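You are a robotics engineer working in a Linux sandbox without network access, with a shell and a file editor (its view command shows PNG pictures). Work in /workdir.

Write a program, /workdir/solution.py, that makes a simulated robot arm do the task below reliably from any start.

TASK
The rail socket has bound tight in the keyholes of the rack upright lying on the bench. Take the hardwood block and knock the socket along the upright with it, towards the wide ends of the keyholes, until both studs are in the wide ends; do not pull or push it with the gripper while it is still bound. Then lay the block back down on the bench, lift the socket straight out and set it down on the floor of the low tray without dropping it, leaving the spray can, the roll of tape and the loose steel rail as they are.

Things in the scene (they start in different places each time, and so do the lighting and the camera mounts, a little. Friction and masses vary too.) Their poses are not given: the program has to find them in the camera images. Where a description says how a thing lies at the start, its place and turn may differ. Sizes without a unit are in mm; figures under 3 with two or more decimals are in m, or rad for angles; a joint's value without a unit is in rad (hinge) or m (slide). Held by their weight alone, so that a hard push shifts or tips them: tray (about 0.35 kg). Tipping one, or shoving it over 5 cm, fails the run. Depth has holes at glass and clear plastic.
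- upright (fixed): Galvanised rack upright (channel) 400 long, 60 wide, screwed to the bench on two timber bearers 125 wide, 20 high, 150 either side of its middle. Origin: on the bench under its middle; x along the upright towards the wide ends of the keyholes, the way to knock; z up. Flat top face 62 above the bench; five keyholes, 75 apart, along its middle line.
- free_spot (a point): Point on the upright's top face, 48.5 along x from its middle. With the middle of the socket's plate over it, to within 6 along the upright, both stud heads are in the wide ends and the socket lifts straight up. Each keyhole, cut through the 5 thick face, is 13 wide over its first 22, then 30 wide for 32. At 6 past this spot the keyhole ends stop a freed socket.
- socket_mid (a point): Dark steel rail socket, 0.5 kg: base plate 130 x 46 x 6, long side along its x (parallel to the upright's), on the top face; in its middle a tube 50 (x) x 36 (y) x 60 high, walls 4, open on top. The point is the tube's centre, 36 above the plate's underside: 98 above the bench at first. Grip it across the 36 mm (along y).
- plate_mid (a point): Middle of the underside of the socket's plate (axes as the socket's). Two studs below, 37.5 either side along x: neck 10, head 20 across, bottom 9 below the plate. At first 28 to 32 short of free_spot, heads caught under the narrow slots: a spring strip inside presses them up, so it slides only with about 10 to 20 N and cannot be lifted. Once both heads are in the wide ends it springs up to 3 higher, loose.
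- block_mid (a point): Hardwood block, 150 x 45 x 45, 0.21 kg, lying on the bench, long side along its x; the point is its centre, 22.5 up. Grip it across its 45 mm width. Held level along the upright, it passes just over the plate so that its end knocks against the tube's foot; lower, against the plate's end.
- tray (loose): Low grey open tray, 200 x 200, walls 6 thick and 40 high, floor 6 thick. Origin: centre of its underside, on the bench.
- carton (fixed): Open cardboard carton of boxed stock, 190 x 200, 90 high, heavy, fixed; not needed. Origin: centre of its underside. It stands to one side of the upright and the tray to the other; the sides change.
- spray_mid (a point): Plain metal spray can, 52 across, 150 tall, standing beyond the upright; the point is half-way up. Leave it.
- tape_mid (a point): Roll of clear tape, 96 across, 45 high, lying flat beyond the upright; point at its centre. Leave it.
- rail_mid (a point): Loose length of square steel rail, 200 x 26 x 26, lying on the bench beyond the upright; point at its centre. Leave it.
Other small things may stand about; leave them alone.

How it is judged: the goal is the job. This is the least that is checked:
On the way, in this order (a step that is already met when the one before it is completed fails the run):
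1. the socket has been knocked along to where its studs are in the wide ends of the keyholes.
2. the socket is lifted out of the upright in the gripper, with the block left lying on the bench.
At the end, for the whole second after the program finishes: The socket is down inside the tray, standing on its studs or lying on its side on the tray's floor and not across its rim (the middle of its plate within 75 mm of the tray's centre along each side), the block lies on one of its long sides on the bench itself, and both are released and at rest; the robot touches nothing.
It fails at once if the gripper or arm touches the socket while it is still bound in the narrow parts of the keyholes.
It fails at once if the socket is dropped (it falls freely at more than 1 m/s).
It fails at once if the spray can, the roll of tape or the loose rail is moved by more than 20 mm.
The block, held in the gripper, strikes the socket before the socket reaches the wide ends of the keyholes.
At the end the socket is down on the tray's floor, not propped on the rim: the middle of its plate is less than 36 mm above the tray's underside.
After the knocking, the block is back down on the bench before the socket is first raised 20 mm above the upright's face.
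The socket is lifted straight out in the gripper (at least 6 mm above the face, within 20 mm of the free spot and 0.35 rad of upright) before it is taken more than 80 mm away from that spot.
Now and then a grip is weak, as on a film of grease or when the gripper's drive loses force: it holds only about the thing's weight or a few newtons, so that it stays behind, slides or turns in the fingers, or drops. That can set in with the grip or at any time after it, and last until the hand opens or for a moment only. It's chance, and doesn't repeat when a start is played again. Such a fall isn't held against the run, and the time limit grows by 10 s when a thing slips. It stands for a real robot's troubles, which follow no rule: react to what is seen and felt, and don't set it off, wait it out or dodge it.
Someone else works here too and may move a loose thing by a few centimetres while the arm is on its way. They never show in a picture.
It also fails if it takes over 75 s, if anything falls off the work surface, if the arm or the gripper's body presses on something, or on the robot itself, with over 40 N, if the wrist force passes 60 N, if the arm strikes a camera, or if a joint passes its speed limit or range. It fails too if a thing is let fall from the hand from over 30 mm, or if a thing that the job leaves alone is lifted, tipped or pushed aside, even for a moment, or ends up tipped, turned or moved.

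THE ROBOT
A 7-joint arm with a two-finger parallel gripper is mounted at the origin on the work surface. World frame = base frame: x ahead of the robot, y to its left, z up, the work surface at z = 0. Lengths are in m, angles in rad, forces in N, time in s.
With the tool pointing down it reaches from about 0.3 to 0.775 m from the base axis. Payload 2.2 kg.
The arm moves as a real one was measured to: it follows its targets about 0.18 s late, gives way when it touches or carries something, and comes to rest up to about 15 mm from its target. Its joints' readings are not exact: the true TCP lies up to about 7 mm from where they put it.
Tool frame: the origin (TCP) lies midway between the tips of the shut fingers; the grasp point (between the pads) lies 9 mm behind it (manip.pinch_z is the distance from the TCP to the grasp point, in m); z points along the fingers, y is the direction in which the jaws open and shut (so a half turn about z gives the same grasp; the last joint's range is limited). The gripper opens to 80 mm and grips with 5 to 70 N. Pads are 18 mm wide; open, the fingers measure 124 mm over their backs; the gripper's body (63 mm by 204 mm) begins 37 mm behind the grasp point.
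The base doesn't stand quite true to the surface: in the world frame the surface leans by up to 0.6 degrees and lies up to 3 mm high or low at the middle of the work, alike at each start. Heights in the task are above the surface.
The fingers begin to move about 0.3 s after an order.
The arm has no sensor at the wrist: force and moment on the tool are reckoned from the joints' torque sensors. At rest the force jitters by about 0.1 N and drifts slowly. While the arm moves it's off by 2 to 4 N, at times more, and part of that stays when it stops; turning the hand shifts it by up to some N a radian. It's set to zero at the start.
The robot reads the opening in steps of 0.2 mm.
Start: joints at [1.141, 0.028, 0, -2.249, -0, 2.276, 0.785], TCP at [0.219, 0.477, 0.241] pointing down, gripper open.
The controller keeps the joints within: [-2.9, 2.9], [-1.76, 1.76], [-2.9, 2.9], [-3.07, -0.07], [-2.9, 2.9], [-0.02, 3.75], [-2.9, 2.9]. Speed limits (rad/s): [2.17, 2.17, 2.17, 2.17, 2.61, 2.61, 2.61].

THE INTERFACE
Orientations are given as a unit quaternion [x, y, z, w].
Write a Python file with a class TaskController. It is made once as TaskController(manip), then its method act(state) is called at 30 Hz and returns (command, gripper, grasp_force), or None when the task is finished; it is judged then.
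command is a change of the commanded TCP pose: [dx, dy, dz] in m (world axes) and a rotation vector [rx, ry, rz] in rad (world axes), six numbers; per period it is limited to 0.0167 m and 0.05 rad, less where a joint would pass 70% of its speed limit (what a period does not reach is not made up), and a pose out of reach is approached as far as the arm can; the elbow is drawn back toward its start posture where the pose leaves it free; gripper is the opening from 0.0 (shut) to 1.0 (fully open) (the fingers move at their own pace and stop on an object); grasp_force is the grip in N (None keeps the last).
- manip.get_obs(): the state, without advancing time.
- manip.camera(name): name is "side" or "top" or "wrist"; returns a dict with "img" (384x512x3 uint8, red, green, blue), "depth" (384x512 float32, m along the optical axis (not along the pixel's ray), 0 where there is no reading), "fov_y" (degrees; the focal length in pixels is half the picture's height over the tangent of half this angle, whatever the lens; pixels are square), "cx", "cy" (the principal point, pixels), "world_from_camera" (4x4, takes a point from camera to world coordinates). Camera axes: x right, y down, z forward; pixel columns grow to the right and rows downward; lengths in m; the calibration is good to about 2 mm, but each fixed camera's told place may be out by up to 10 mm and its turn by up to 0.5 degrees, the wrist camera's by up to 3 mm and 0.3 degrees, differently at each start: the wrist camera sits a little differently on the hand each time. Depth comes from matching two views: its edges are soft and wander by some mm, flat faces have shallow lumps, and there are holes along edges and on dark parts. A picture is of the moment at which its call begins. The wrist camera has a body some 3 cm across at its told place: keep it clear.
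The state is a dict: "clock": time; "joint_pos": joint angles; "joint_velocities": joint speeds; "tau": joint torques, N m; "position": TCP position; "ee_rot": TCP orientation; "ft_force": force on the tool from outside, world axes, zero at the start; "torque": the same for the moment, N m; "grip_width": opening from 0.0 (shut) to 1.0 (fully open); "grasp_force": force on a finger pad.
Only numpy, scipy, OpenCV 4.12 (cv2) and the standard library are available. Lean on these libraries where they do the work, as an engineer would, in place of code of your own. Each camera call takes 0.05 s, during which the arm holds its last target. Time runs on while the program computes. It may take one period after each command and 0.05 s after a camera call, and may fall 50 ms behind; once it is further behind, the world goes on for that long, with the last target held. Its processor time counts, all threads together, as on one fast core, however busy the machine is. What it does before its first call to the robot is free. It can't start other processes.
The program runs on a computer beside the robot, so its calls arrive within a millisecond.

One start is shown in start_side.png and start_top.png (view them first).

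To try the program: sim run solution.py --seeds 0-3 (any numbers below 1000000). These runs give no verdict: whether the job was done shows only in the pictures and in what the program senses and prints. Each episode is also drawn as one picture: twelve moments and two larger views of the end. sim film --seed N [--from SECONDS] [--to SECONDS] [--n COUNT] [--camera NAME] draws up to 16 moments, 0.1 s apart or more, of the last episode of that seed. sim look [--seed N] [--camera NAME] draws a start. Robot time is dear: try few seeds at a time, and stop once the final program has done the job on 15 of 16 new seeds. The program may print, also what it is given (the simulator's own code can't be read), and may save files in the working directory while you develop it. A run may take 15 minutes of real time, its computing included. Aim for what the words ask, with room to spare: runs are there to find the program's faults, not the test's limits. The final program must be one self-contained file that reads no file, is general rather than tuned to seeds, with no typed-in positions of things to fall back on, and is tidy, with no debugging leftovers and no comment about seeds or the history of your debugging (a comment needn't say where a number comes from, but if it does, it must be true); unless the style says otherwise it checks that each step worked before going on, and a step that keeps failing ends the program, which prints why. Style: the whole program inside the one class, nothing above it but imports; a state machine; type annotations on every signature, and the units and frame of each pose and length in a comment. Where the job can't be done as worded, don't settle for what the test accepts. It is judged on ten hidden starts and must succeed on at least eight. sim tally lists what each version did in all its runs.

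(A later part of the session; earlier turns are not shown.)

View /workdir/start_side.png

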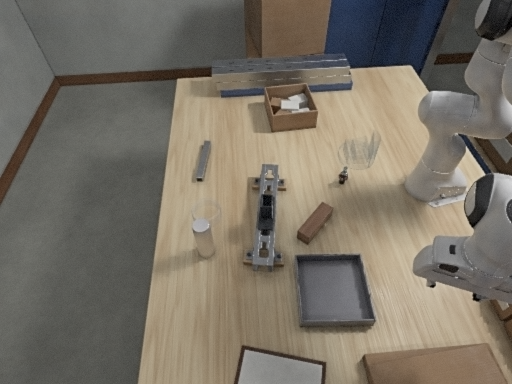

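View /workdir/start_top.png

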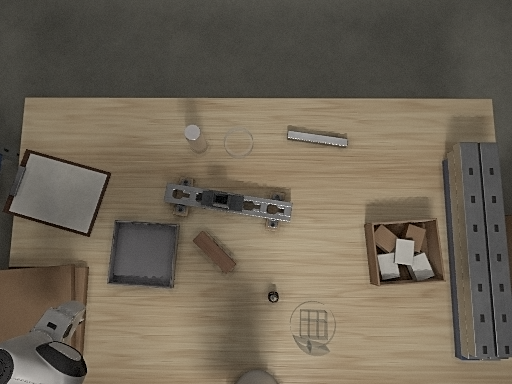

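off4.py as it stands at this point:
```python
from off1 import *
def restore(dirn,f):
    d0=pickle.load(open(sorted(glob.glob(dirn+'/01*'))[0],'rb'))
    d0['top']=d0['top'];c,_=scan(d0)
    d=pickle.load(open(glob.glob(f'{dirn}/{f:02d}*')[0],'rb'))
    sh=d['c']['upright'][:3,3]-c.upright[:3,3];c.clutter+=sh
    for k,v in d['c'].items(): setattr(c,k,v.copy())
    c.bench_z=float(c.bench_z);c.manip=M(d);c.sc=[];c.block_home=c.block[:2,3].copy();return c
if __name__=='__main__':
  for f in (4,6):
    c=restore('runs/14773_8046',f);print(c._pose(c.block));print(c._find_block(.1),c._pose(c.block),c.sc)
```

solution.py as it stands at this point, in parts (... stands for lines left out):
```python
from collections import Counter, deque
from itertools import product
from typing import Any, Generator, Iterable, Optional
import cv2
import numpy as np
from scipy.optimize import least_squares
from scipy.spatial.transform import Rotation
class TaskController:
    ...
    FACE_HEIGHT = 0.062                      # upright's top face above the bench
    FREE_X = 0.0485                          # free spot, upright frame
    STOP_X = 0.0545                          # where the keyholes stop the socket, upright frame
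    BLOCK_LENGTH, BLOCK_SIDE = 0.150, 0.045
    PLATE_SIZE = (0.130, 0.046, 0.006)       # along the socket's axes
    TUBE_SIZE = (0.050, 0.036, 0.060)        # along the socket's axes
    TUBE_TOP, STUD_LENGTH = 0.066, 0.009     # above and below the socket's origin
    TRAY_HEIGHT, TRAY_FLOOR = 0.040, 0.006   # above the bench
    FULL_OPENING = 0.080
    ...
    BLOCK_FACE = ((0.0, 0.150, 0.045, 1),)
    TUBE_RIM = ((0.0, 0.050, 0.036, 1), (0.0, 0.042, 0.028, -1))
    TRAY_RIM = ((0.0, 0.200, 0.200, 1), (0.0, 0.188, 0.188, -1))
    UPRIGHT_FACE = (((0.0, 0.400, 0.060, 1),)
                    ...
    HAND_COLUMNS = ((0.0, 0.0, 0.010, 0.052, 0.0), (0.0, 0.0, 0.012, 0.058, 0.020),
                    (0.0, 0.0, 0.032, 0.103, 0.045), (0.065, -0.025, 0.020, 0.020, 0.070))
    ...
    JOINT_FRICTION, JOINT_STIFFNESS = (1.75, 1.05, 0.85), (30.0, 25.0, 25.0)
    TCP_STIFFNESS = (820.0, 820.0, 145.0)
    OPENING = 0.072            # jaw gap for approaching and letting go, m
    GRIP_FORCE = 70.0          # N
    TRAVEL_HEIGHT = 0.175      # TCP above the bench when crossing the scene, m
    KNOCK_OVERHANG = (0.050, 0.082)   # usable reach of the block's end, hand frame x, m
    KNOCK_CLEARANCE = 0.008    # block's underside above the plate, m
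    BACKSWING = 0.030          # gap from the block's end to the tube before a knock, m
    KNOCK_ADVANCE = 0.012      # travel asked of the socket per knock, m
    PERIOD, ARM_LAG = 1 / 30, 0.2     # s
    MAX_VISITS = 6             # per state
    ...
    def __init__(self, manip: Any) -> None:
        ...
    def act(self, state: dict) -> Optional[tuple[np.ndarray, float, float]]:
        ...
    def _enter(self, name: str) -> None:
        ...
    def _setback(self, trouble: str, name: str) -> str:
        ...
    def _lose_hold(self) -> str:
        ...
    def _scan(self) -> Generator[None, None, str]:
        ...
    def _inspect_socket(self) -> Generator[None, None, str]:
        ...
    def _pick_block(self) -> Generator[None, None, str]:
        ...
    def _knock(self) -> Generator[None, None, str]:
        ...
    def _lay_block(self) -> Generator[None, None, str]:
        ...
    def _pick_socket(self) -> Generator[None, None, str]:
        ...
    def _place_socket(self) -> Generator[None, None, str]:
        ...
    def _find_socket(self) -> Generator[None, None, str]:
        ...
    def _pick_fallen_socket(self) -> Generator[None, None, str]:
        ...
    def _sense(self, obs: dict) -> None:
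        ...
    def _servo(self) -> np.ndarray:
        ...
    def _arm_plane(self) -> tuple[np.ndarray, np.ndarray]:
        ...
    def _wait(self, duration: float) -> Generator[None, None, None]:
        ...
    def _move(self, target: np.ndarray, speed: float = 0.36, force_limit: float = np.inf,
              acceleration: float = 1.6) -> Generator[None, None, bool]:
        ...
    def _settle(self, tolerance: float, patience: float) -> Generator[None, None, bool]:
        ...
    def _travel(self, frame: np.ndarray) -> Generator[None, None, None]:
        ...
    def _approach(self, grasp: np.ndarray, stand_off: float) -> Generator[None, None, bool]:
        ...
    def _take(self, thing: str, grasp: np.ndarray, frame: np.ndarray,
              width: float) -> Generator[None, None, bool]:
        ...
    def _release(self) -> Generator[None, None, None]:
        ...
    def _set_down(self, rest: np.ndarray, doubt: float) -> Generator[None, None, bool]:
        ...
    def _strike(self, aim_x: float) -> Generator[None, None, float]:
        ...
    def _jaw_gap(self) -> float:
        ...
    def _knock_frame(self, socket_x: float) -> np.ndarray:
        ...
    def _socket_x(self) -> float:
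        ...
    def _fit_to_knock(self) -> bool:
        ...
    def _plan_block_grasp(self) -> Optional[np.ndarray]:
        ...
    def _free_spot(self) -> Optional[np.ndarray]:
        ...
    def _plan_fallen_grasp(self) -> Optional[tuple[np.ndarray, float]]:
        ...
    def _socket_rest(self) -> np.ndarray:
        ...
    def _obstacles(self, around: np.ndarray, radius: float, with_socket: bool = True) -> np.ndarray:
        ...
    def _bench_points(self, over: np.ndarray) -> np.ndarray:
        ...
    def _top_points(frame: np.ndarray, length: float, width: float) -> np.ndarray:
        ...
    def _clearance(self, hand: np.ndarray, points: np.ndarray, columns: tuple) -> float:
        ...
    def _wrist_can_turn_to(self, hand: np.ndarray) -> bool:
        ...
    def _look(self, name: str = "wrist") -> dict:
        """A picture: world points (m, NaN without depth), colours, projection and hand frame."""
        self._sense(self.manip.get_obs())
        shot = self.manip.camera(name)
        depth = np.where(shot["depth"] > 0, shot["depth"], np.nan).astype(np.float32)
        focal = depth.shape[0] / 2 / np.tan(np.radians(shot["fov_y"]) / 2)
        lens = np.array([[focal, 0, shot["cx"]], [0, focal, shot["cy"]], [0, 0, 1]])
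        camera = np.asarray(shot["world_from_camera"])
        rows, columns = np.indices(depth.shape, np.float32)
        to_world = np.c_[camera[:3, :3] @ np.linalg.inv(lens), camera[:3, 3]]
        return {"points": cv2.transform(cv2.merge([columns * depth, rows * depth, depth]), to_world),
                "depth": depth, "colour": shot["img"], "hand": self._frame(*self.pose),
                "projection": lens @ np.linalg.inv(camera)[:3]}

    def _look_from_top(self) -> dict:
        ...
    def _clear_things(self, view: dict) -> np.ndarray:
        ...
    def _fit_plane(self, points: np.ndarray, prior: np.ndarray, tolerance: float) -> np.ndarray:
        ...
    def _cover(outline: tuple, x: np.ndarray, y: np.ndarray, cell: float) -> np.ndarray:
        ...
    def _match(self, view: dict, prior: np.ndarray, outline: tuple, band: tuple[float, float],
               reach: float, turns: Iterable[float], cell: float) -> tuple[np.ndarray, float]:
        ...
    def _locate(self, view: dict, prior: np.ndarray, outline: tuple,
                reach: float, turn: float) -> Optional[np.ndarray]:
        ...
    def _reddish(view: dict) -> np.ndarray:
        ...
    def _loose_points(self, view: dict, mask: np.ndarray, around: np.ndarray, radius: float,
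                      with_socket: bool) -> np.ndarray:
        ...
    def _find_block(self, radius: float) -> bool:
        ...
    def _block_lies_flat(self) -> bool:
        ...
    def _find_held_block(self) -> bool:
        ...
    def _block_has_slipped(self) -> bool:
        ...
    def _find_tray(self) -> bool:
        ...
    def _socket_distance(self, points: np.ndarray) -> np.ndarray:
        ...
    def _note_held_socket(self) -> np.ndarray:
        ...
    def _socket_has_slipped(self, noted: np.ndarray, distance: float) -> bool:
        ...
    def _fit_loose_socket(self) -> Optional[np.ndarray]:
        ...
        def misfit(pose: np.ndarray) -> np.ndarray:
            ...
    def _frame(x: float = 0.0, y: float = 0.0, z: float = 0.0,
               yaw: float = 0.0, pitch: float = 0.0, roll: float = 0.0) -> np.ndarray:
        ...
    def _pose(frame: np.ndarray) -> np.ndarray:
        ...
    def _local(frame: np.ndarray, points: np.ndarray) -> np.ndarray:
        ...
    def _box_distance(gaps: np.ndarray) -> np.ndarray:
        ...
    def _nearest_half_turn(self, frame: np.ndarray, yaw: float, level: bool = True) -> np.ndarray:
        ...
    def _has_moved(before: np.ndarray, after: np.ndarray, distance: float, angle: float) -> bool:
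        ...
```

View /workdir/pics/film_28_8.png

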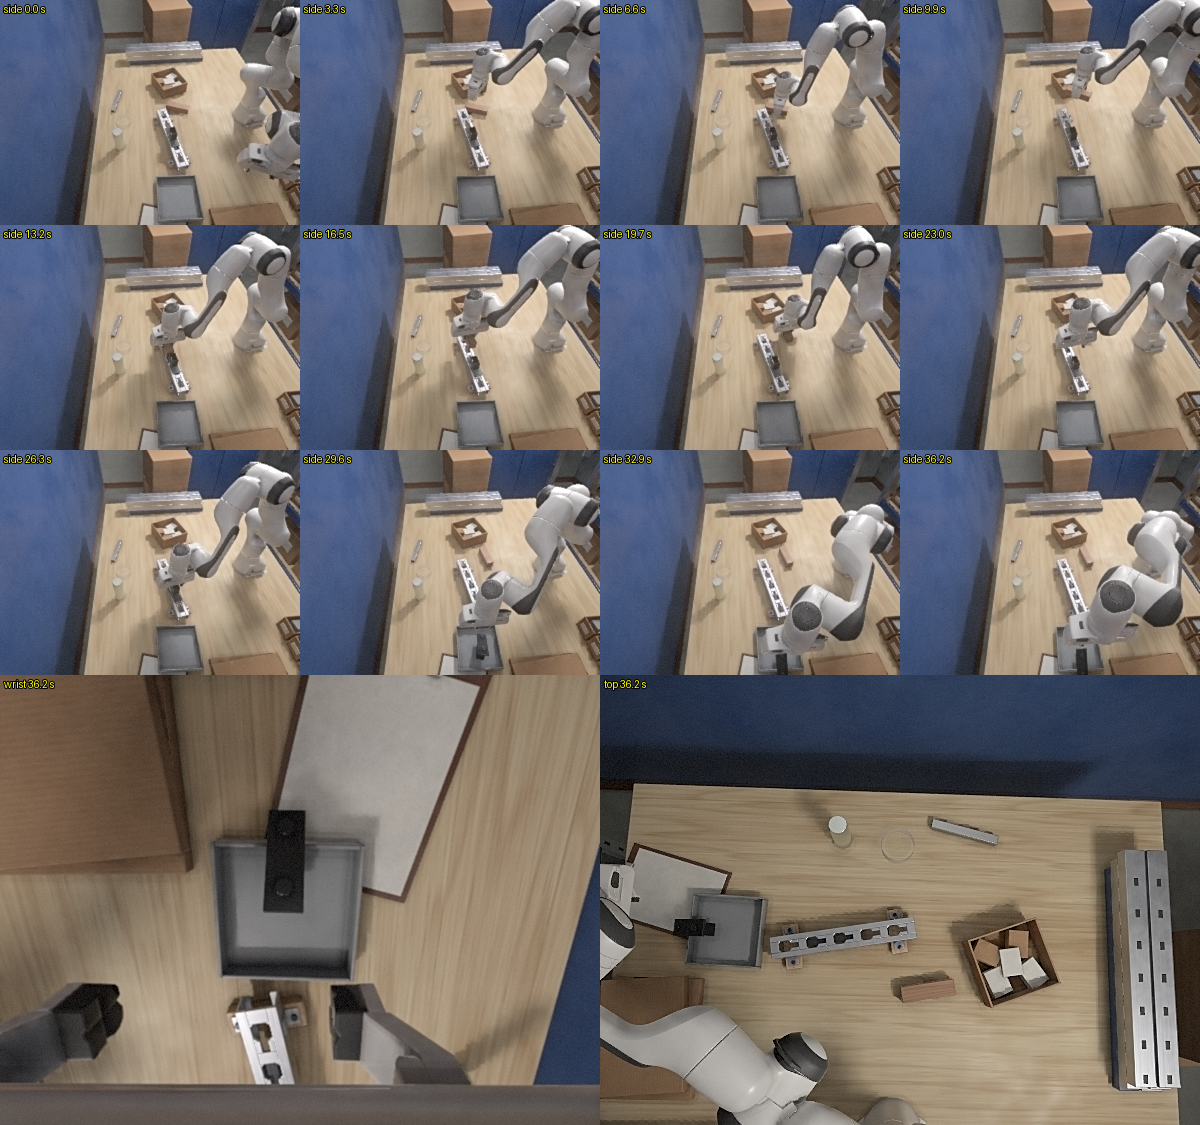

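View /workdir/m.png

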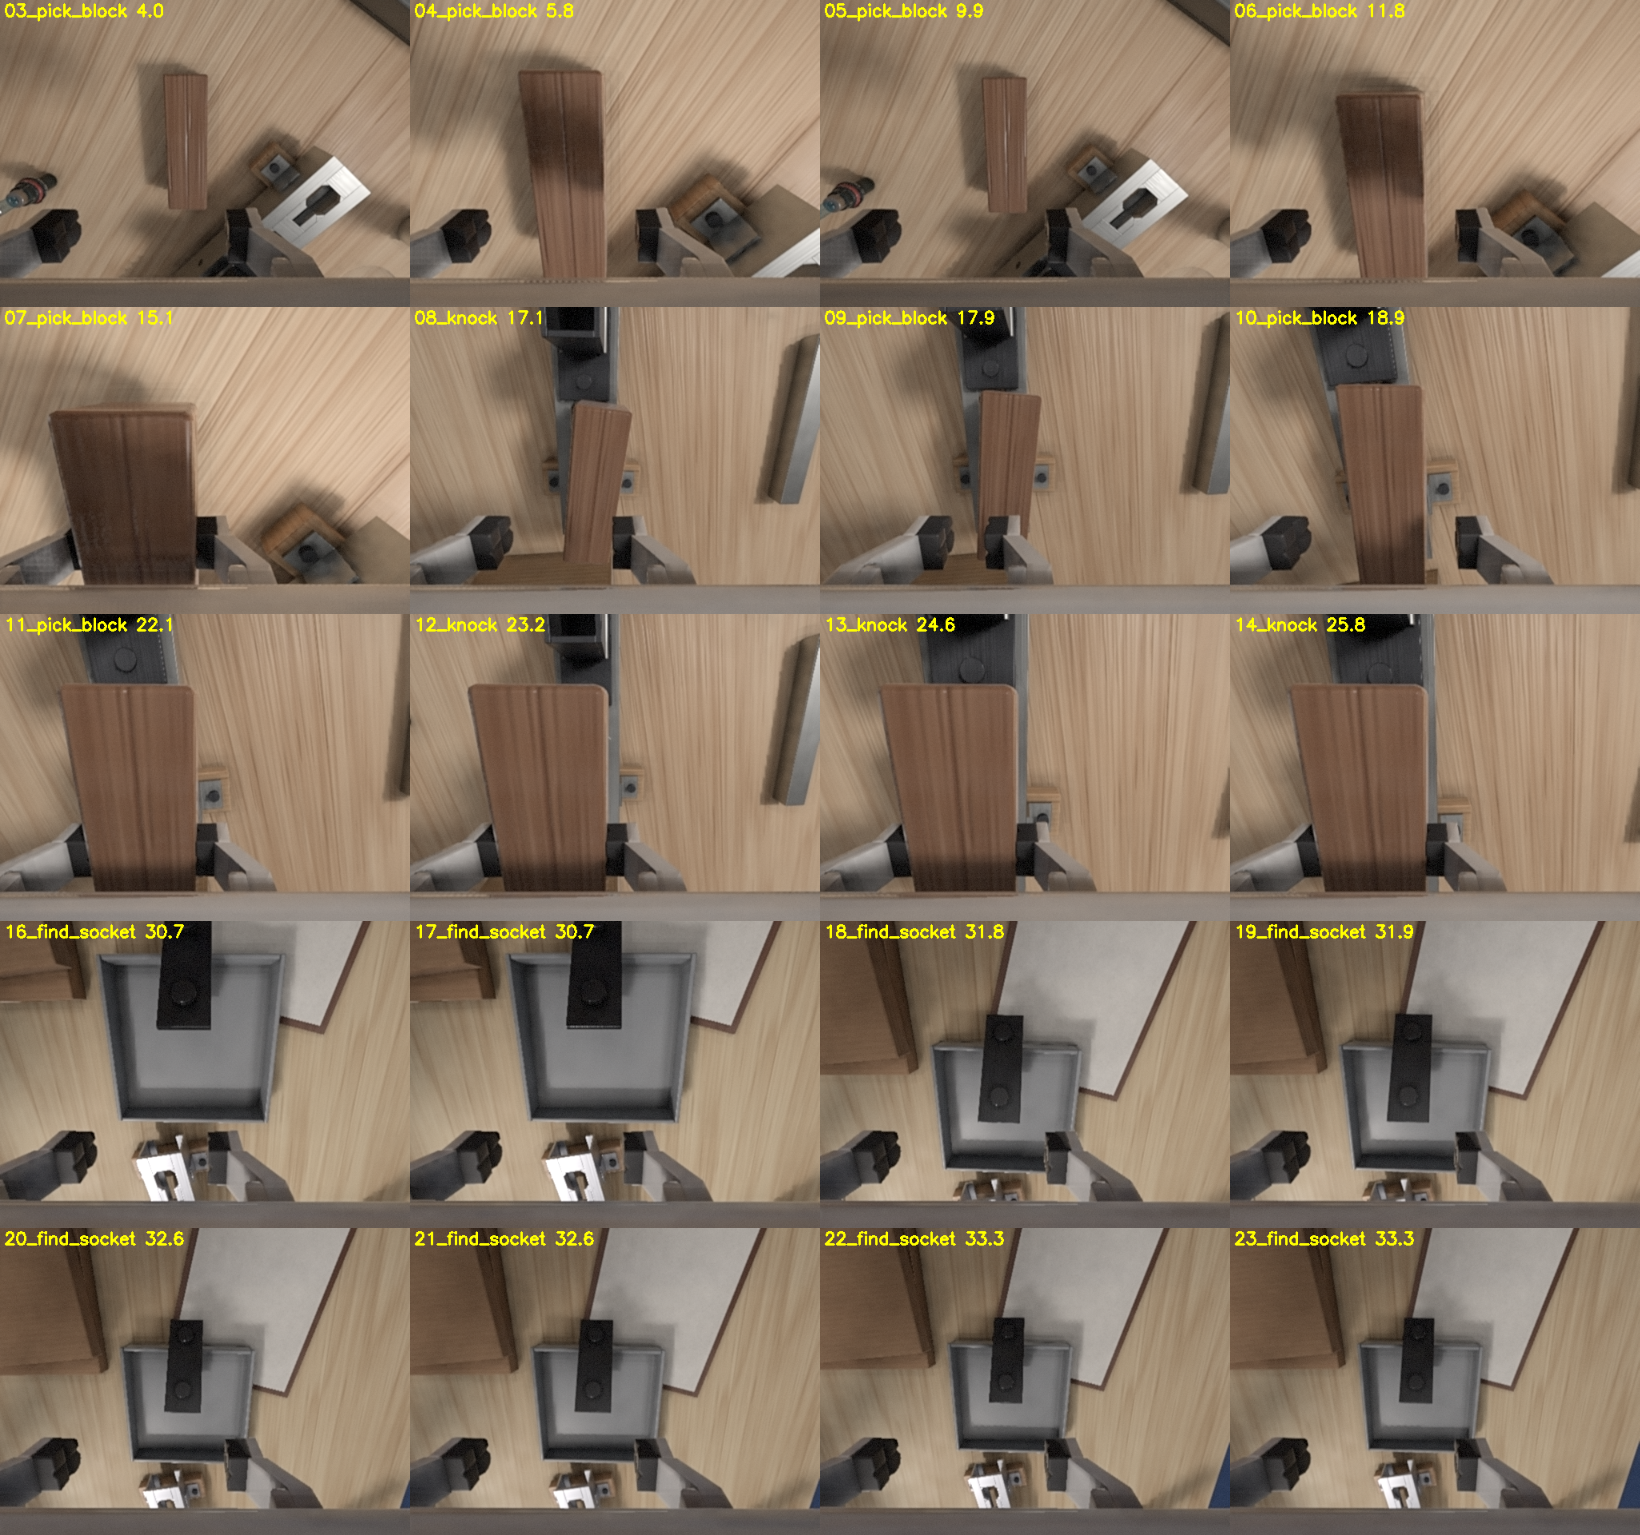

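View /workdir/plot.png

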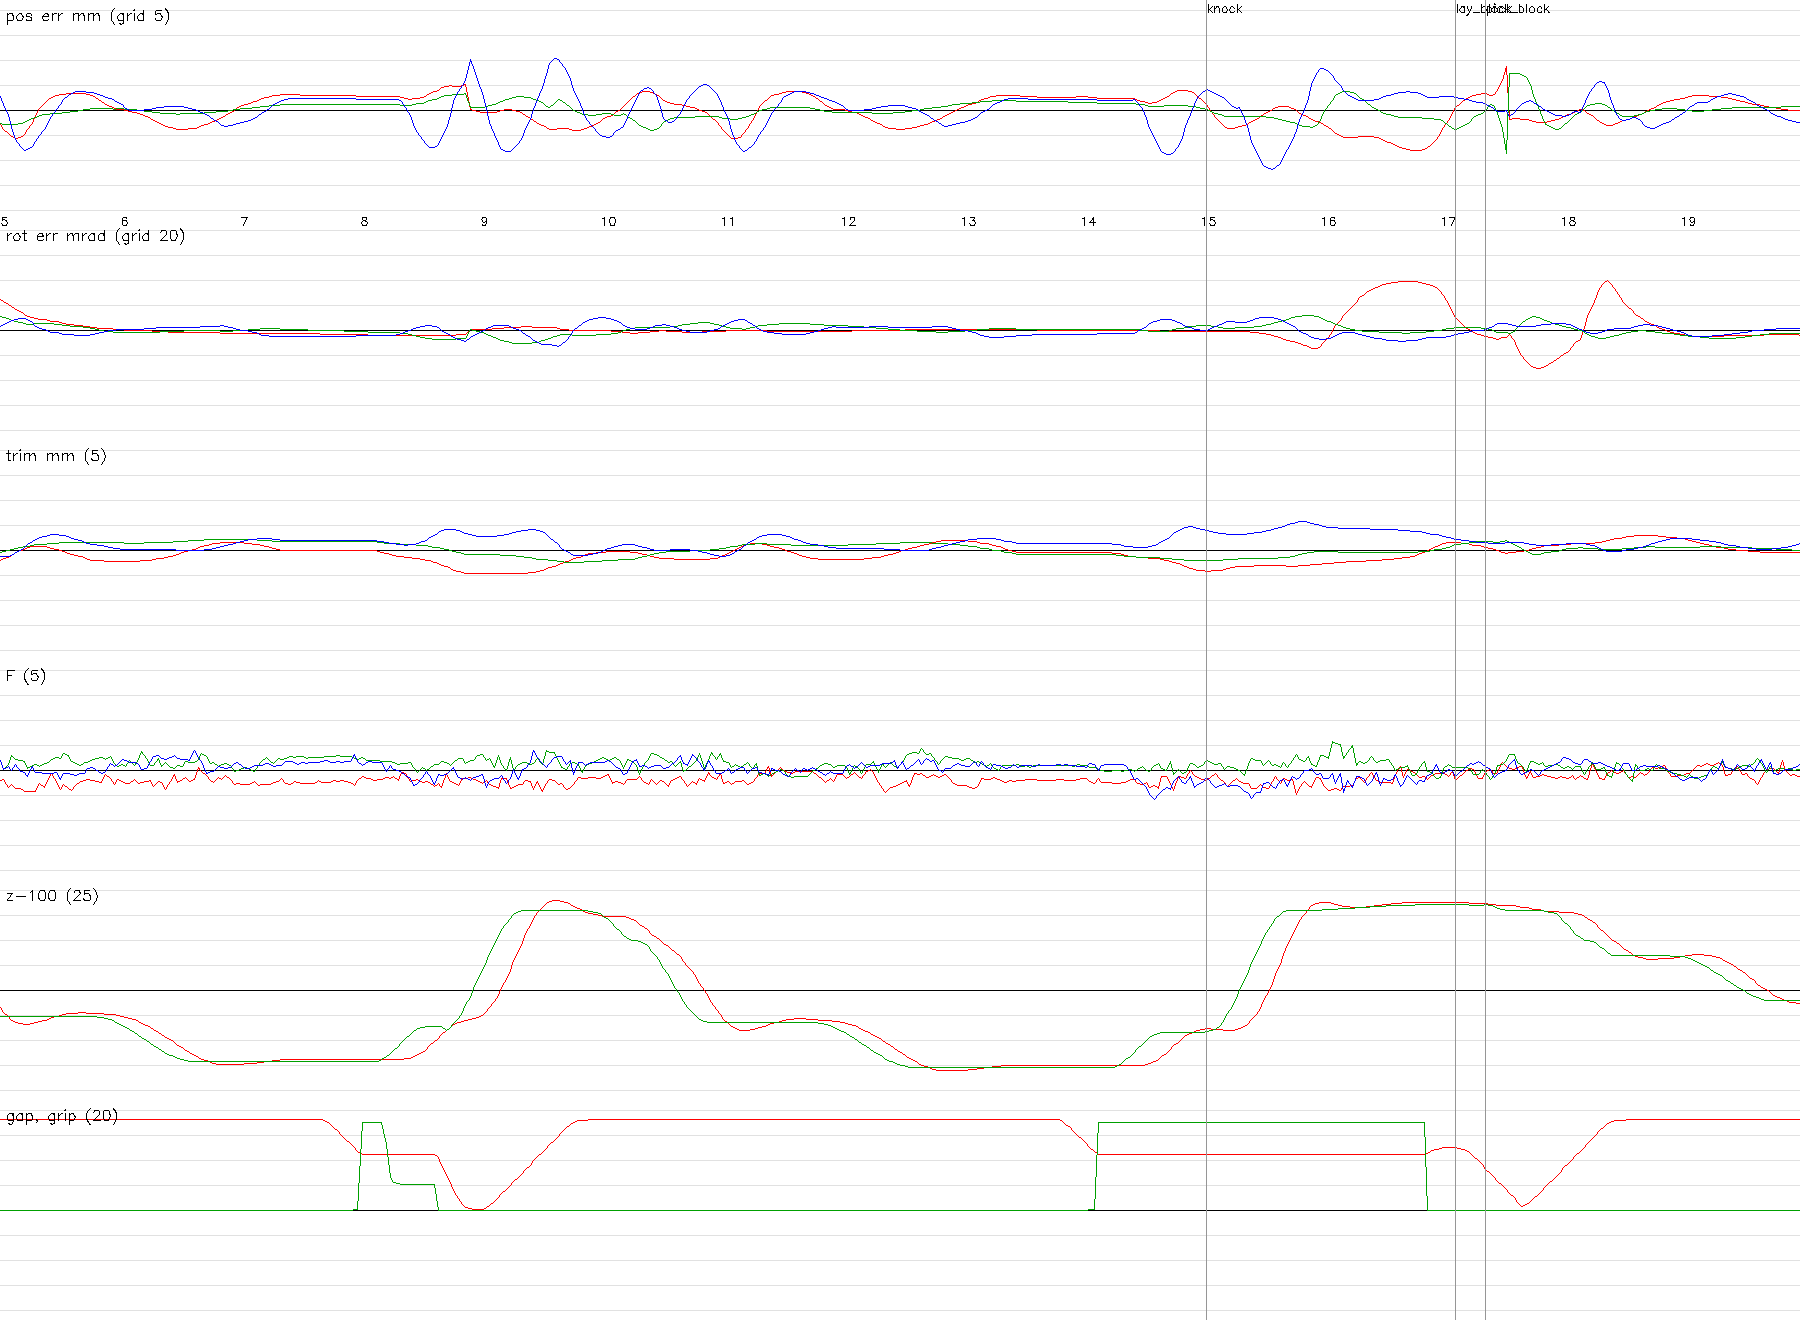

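```bash
cd /workdir; export OMP_NUM_THREADS=1 OPENBLAS_NUM_THREADS=1; cat > off6.py <<'E'
from off4 import *
D=sys.argv[1];ims=[]
for f in map(int,sys.argv[2:]):
    c=restore(D,f);v=c._look()
    keep={}
    def lp(*a,o=c._loose_points):
        keep['p']=o(*a);keep['m']=a[1];return keep['p']
    c._loose_points=lp;t=time.process_time()
    s=c._fit_loose_socket();p=keep['p'];print(f,len(p),s is not None and c._pose(s),time.process_time()-t)
    im=np.ascontiguousarray(v['colour'][...,::-1]).copy();uv=np.c_[p,np.ones(len(p))]@v['projection'].T;uv=(uv[:,:2]/uv[:,2:]).astype(int);im[uv[:,1].clip(0,383),uv[:,0].clip(0,511)]=(0,255,0)
    if s is not None:
        print('   inliers',np.mean(abs(c._socket_distance(c._local(s,p)))<.004))
        for (l,w,h),z in((c.PLATE_SIZE,0),(c.TUBE_SIZE,.006)):
            C=np.array([[a*l/2,b*w/2,z+k*h,1] for a in(-1,1) for b in(-1,1) for k in(0,1)]);u=C@(v['projection']@s).T;u=(u[:,:2]/u[:,2:]).astype(int)
            for i in range(8):
                for j in(1,2,4):
                    if i&j==0: cv2.line(im,tuple(u[i]),tuple(u[i|j]),(0,0,255))
    ims.append(np.vstack([im,hcol(c.manip.d['wrist'],0,.13),np.repeat(keep['m'][...,None]*np.uint8(255),3,2)]))
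cv2.imwrite('m.png',np.hstack(ims))
E
python3 off6.py runs/15427_25667 17 19 23
```

View /workdir/m.png

```text
17 1747 [0.526 0.565 0.09  1.516 0.571 3.123] 0.08775609700000003
   inliers 0.9416141957641672
19 2893 False 0.09386630100000004
23 2140 False 0.08622028599999998
```

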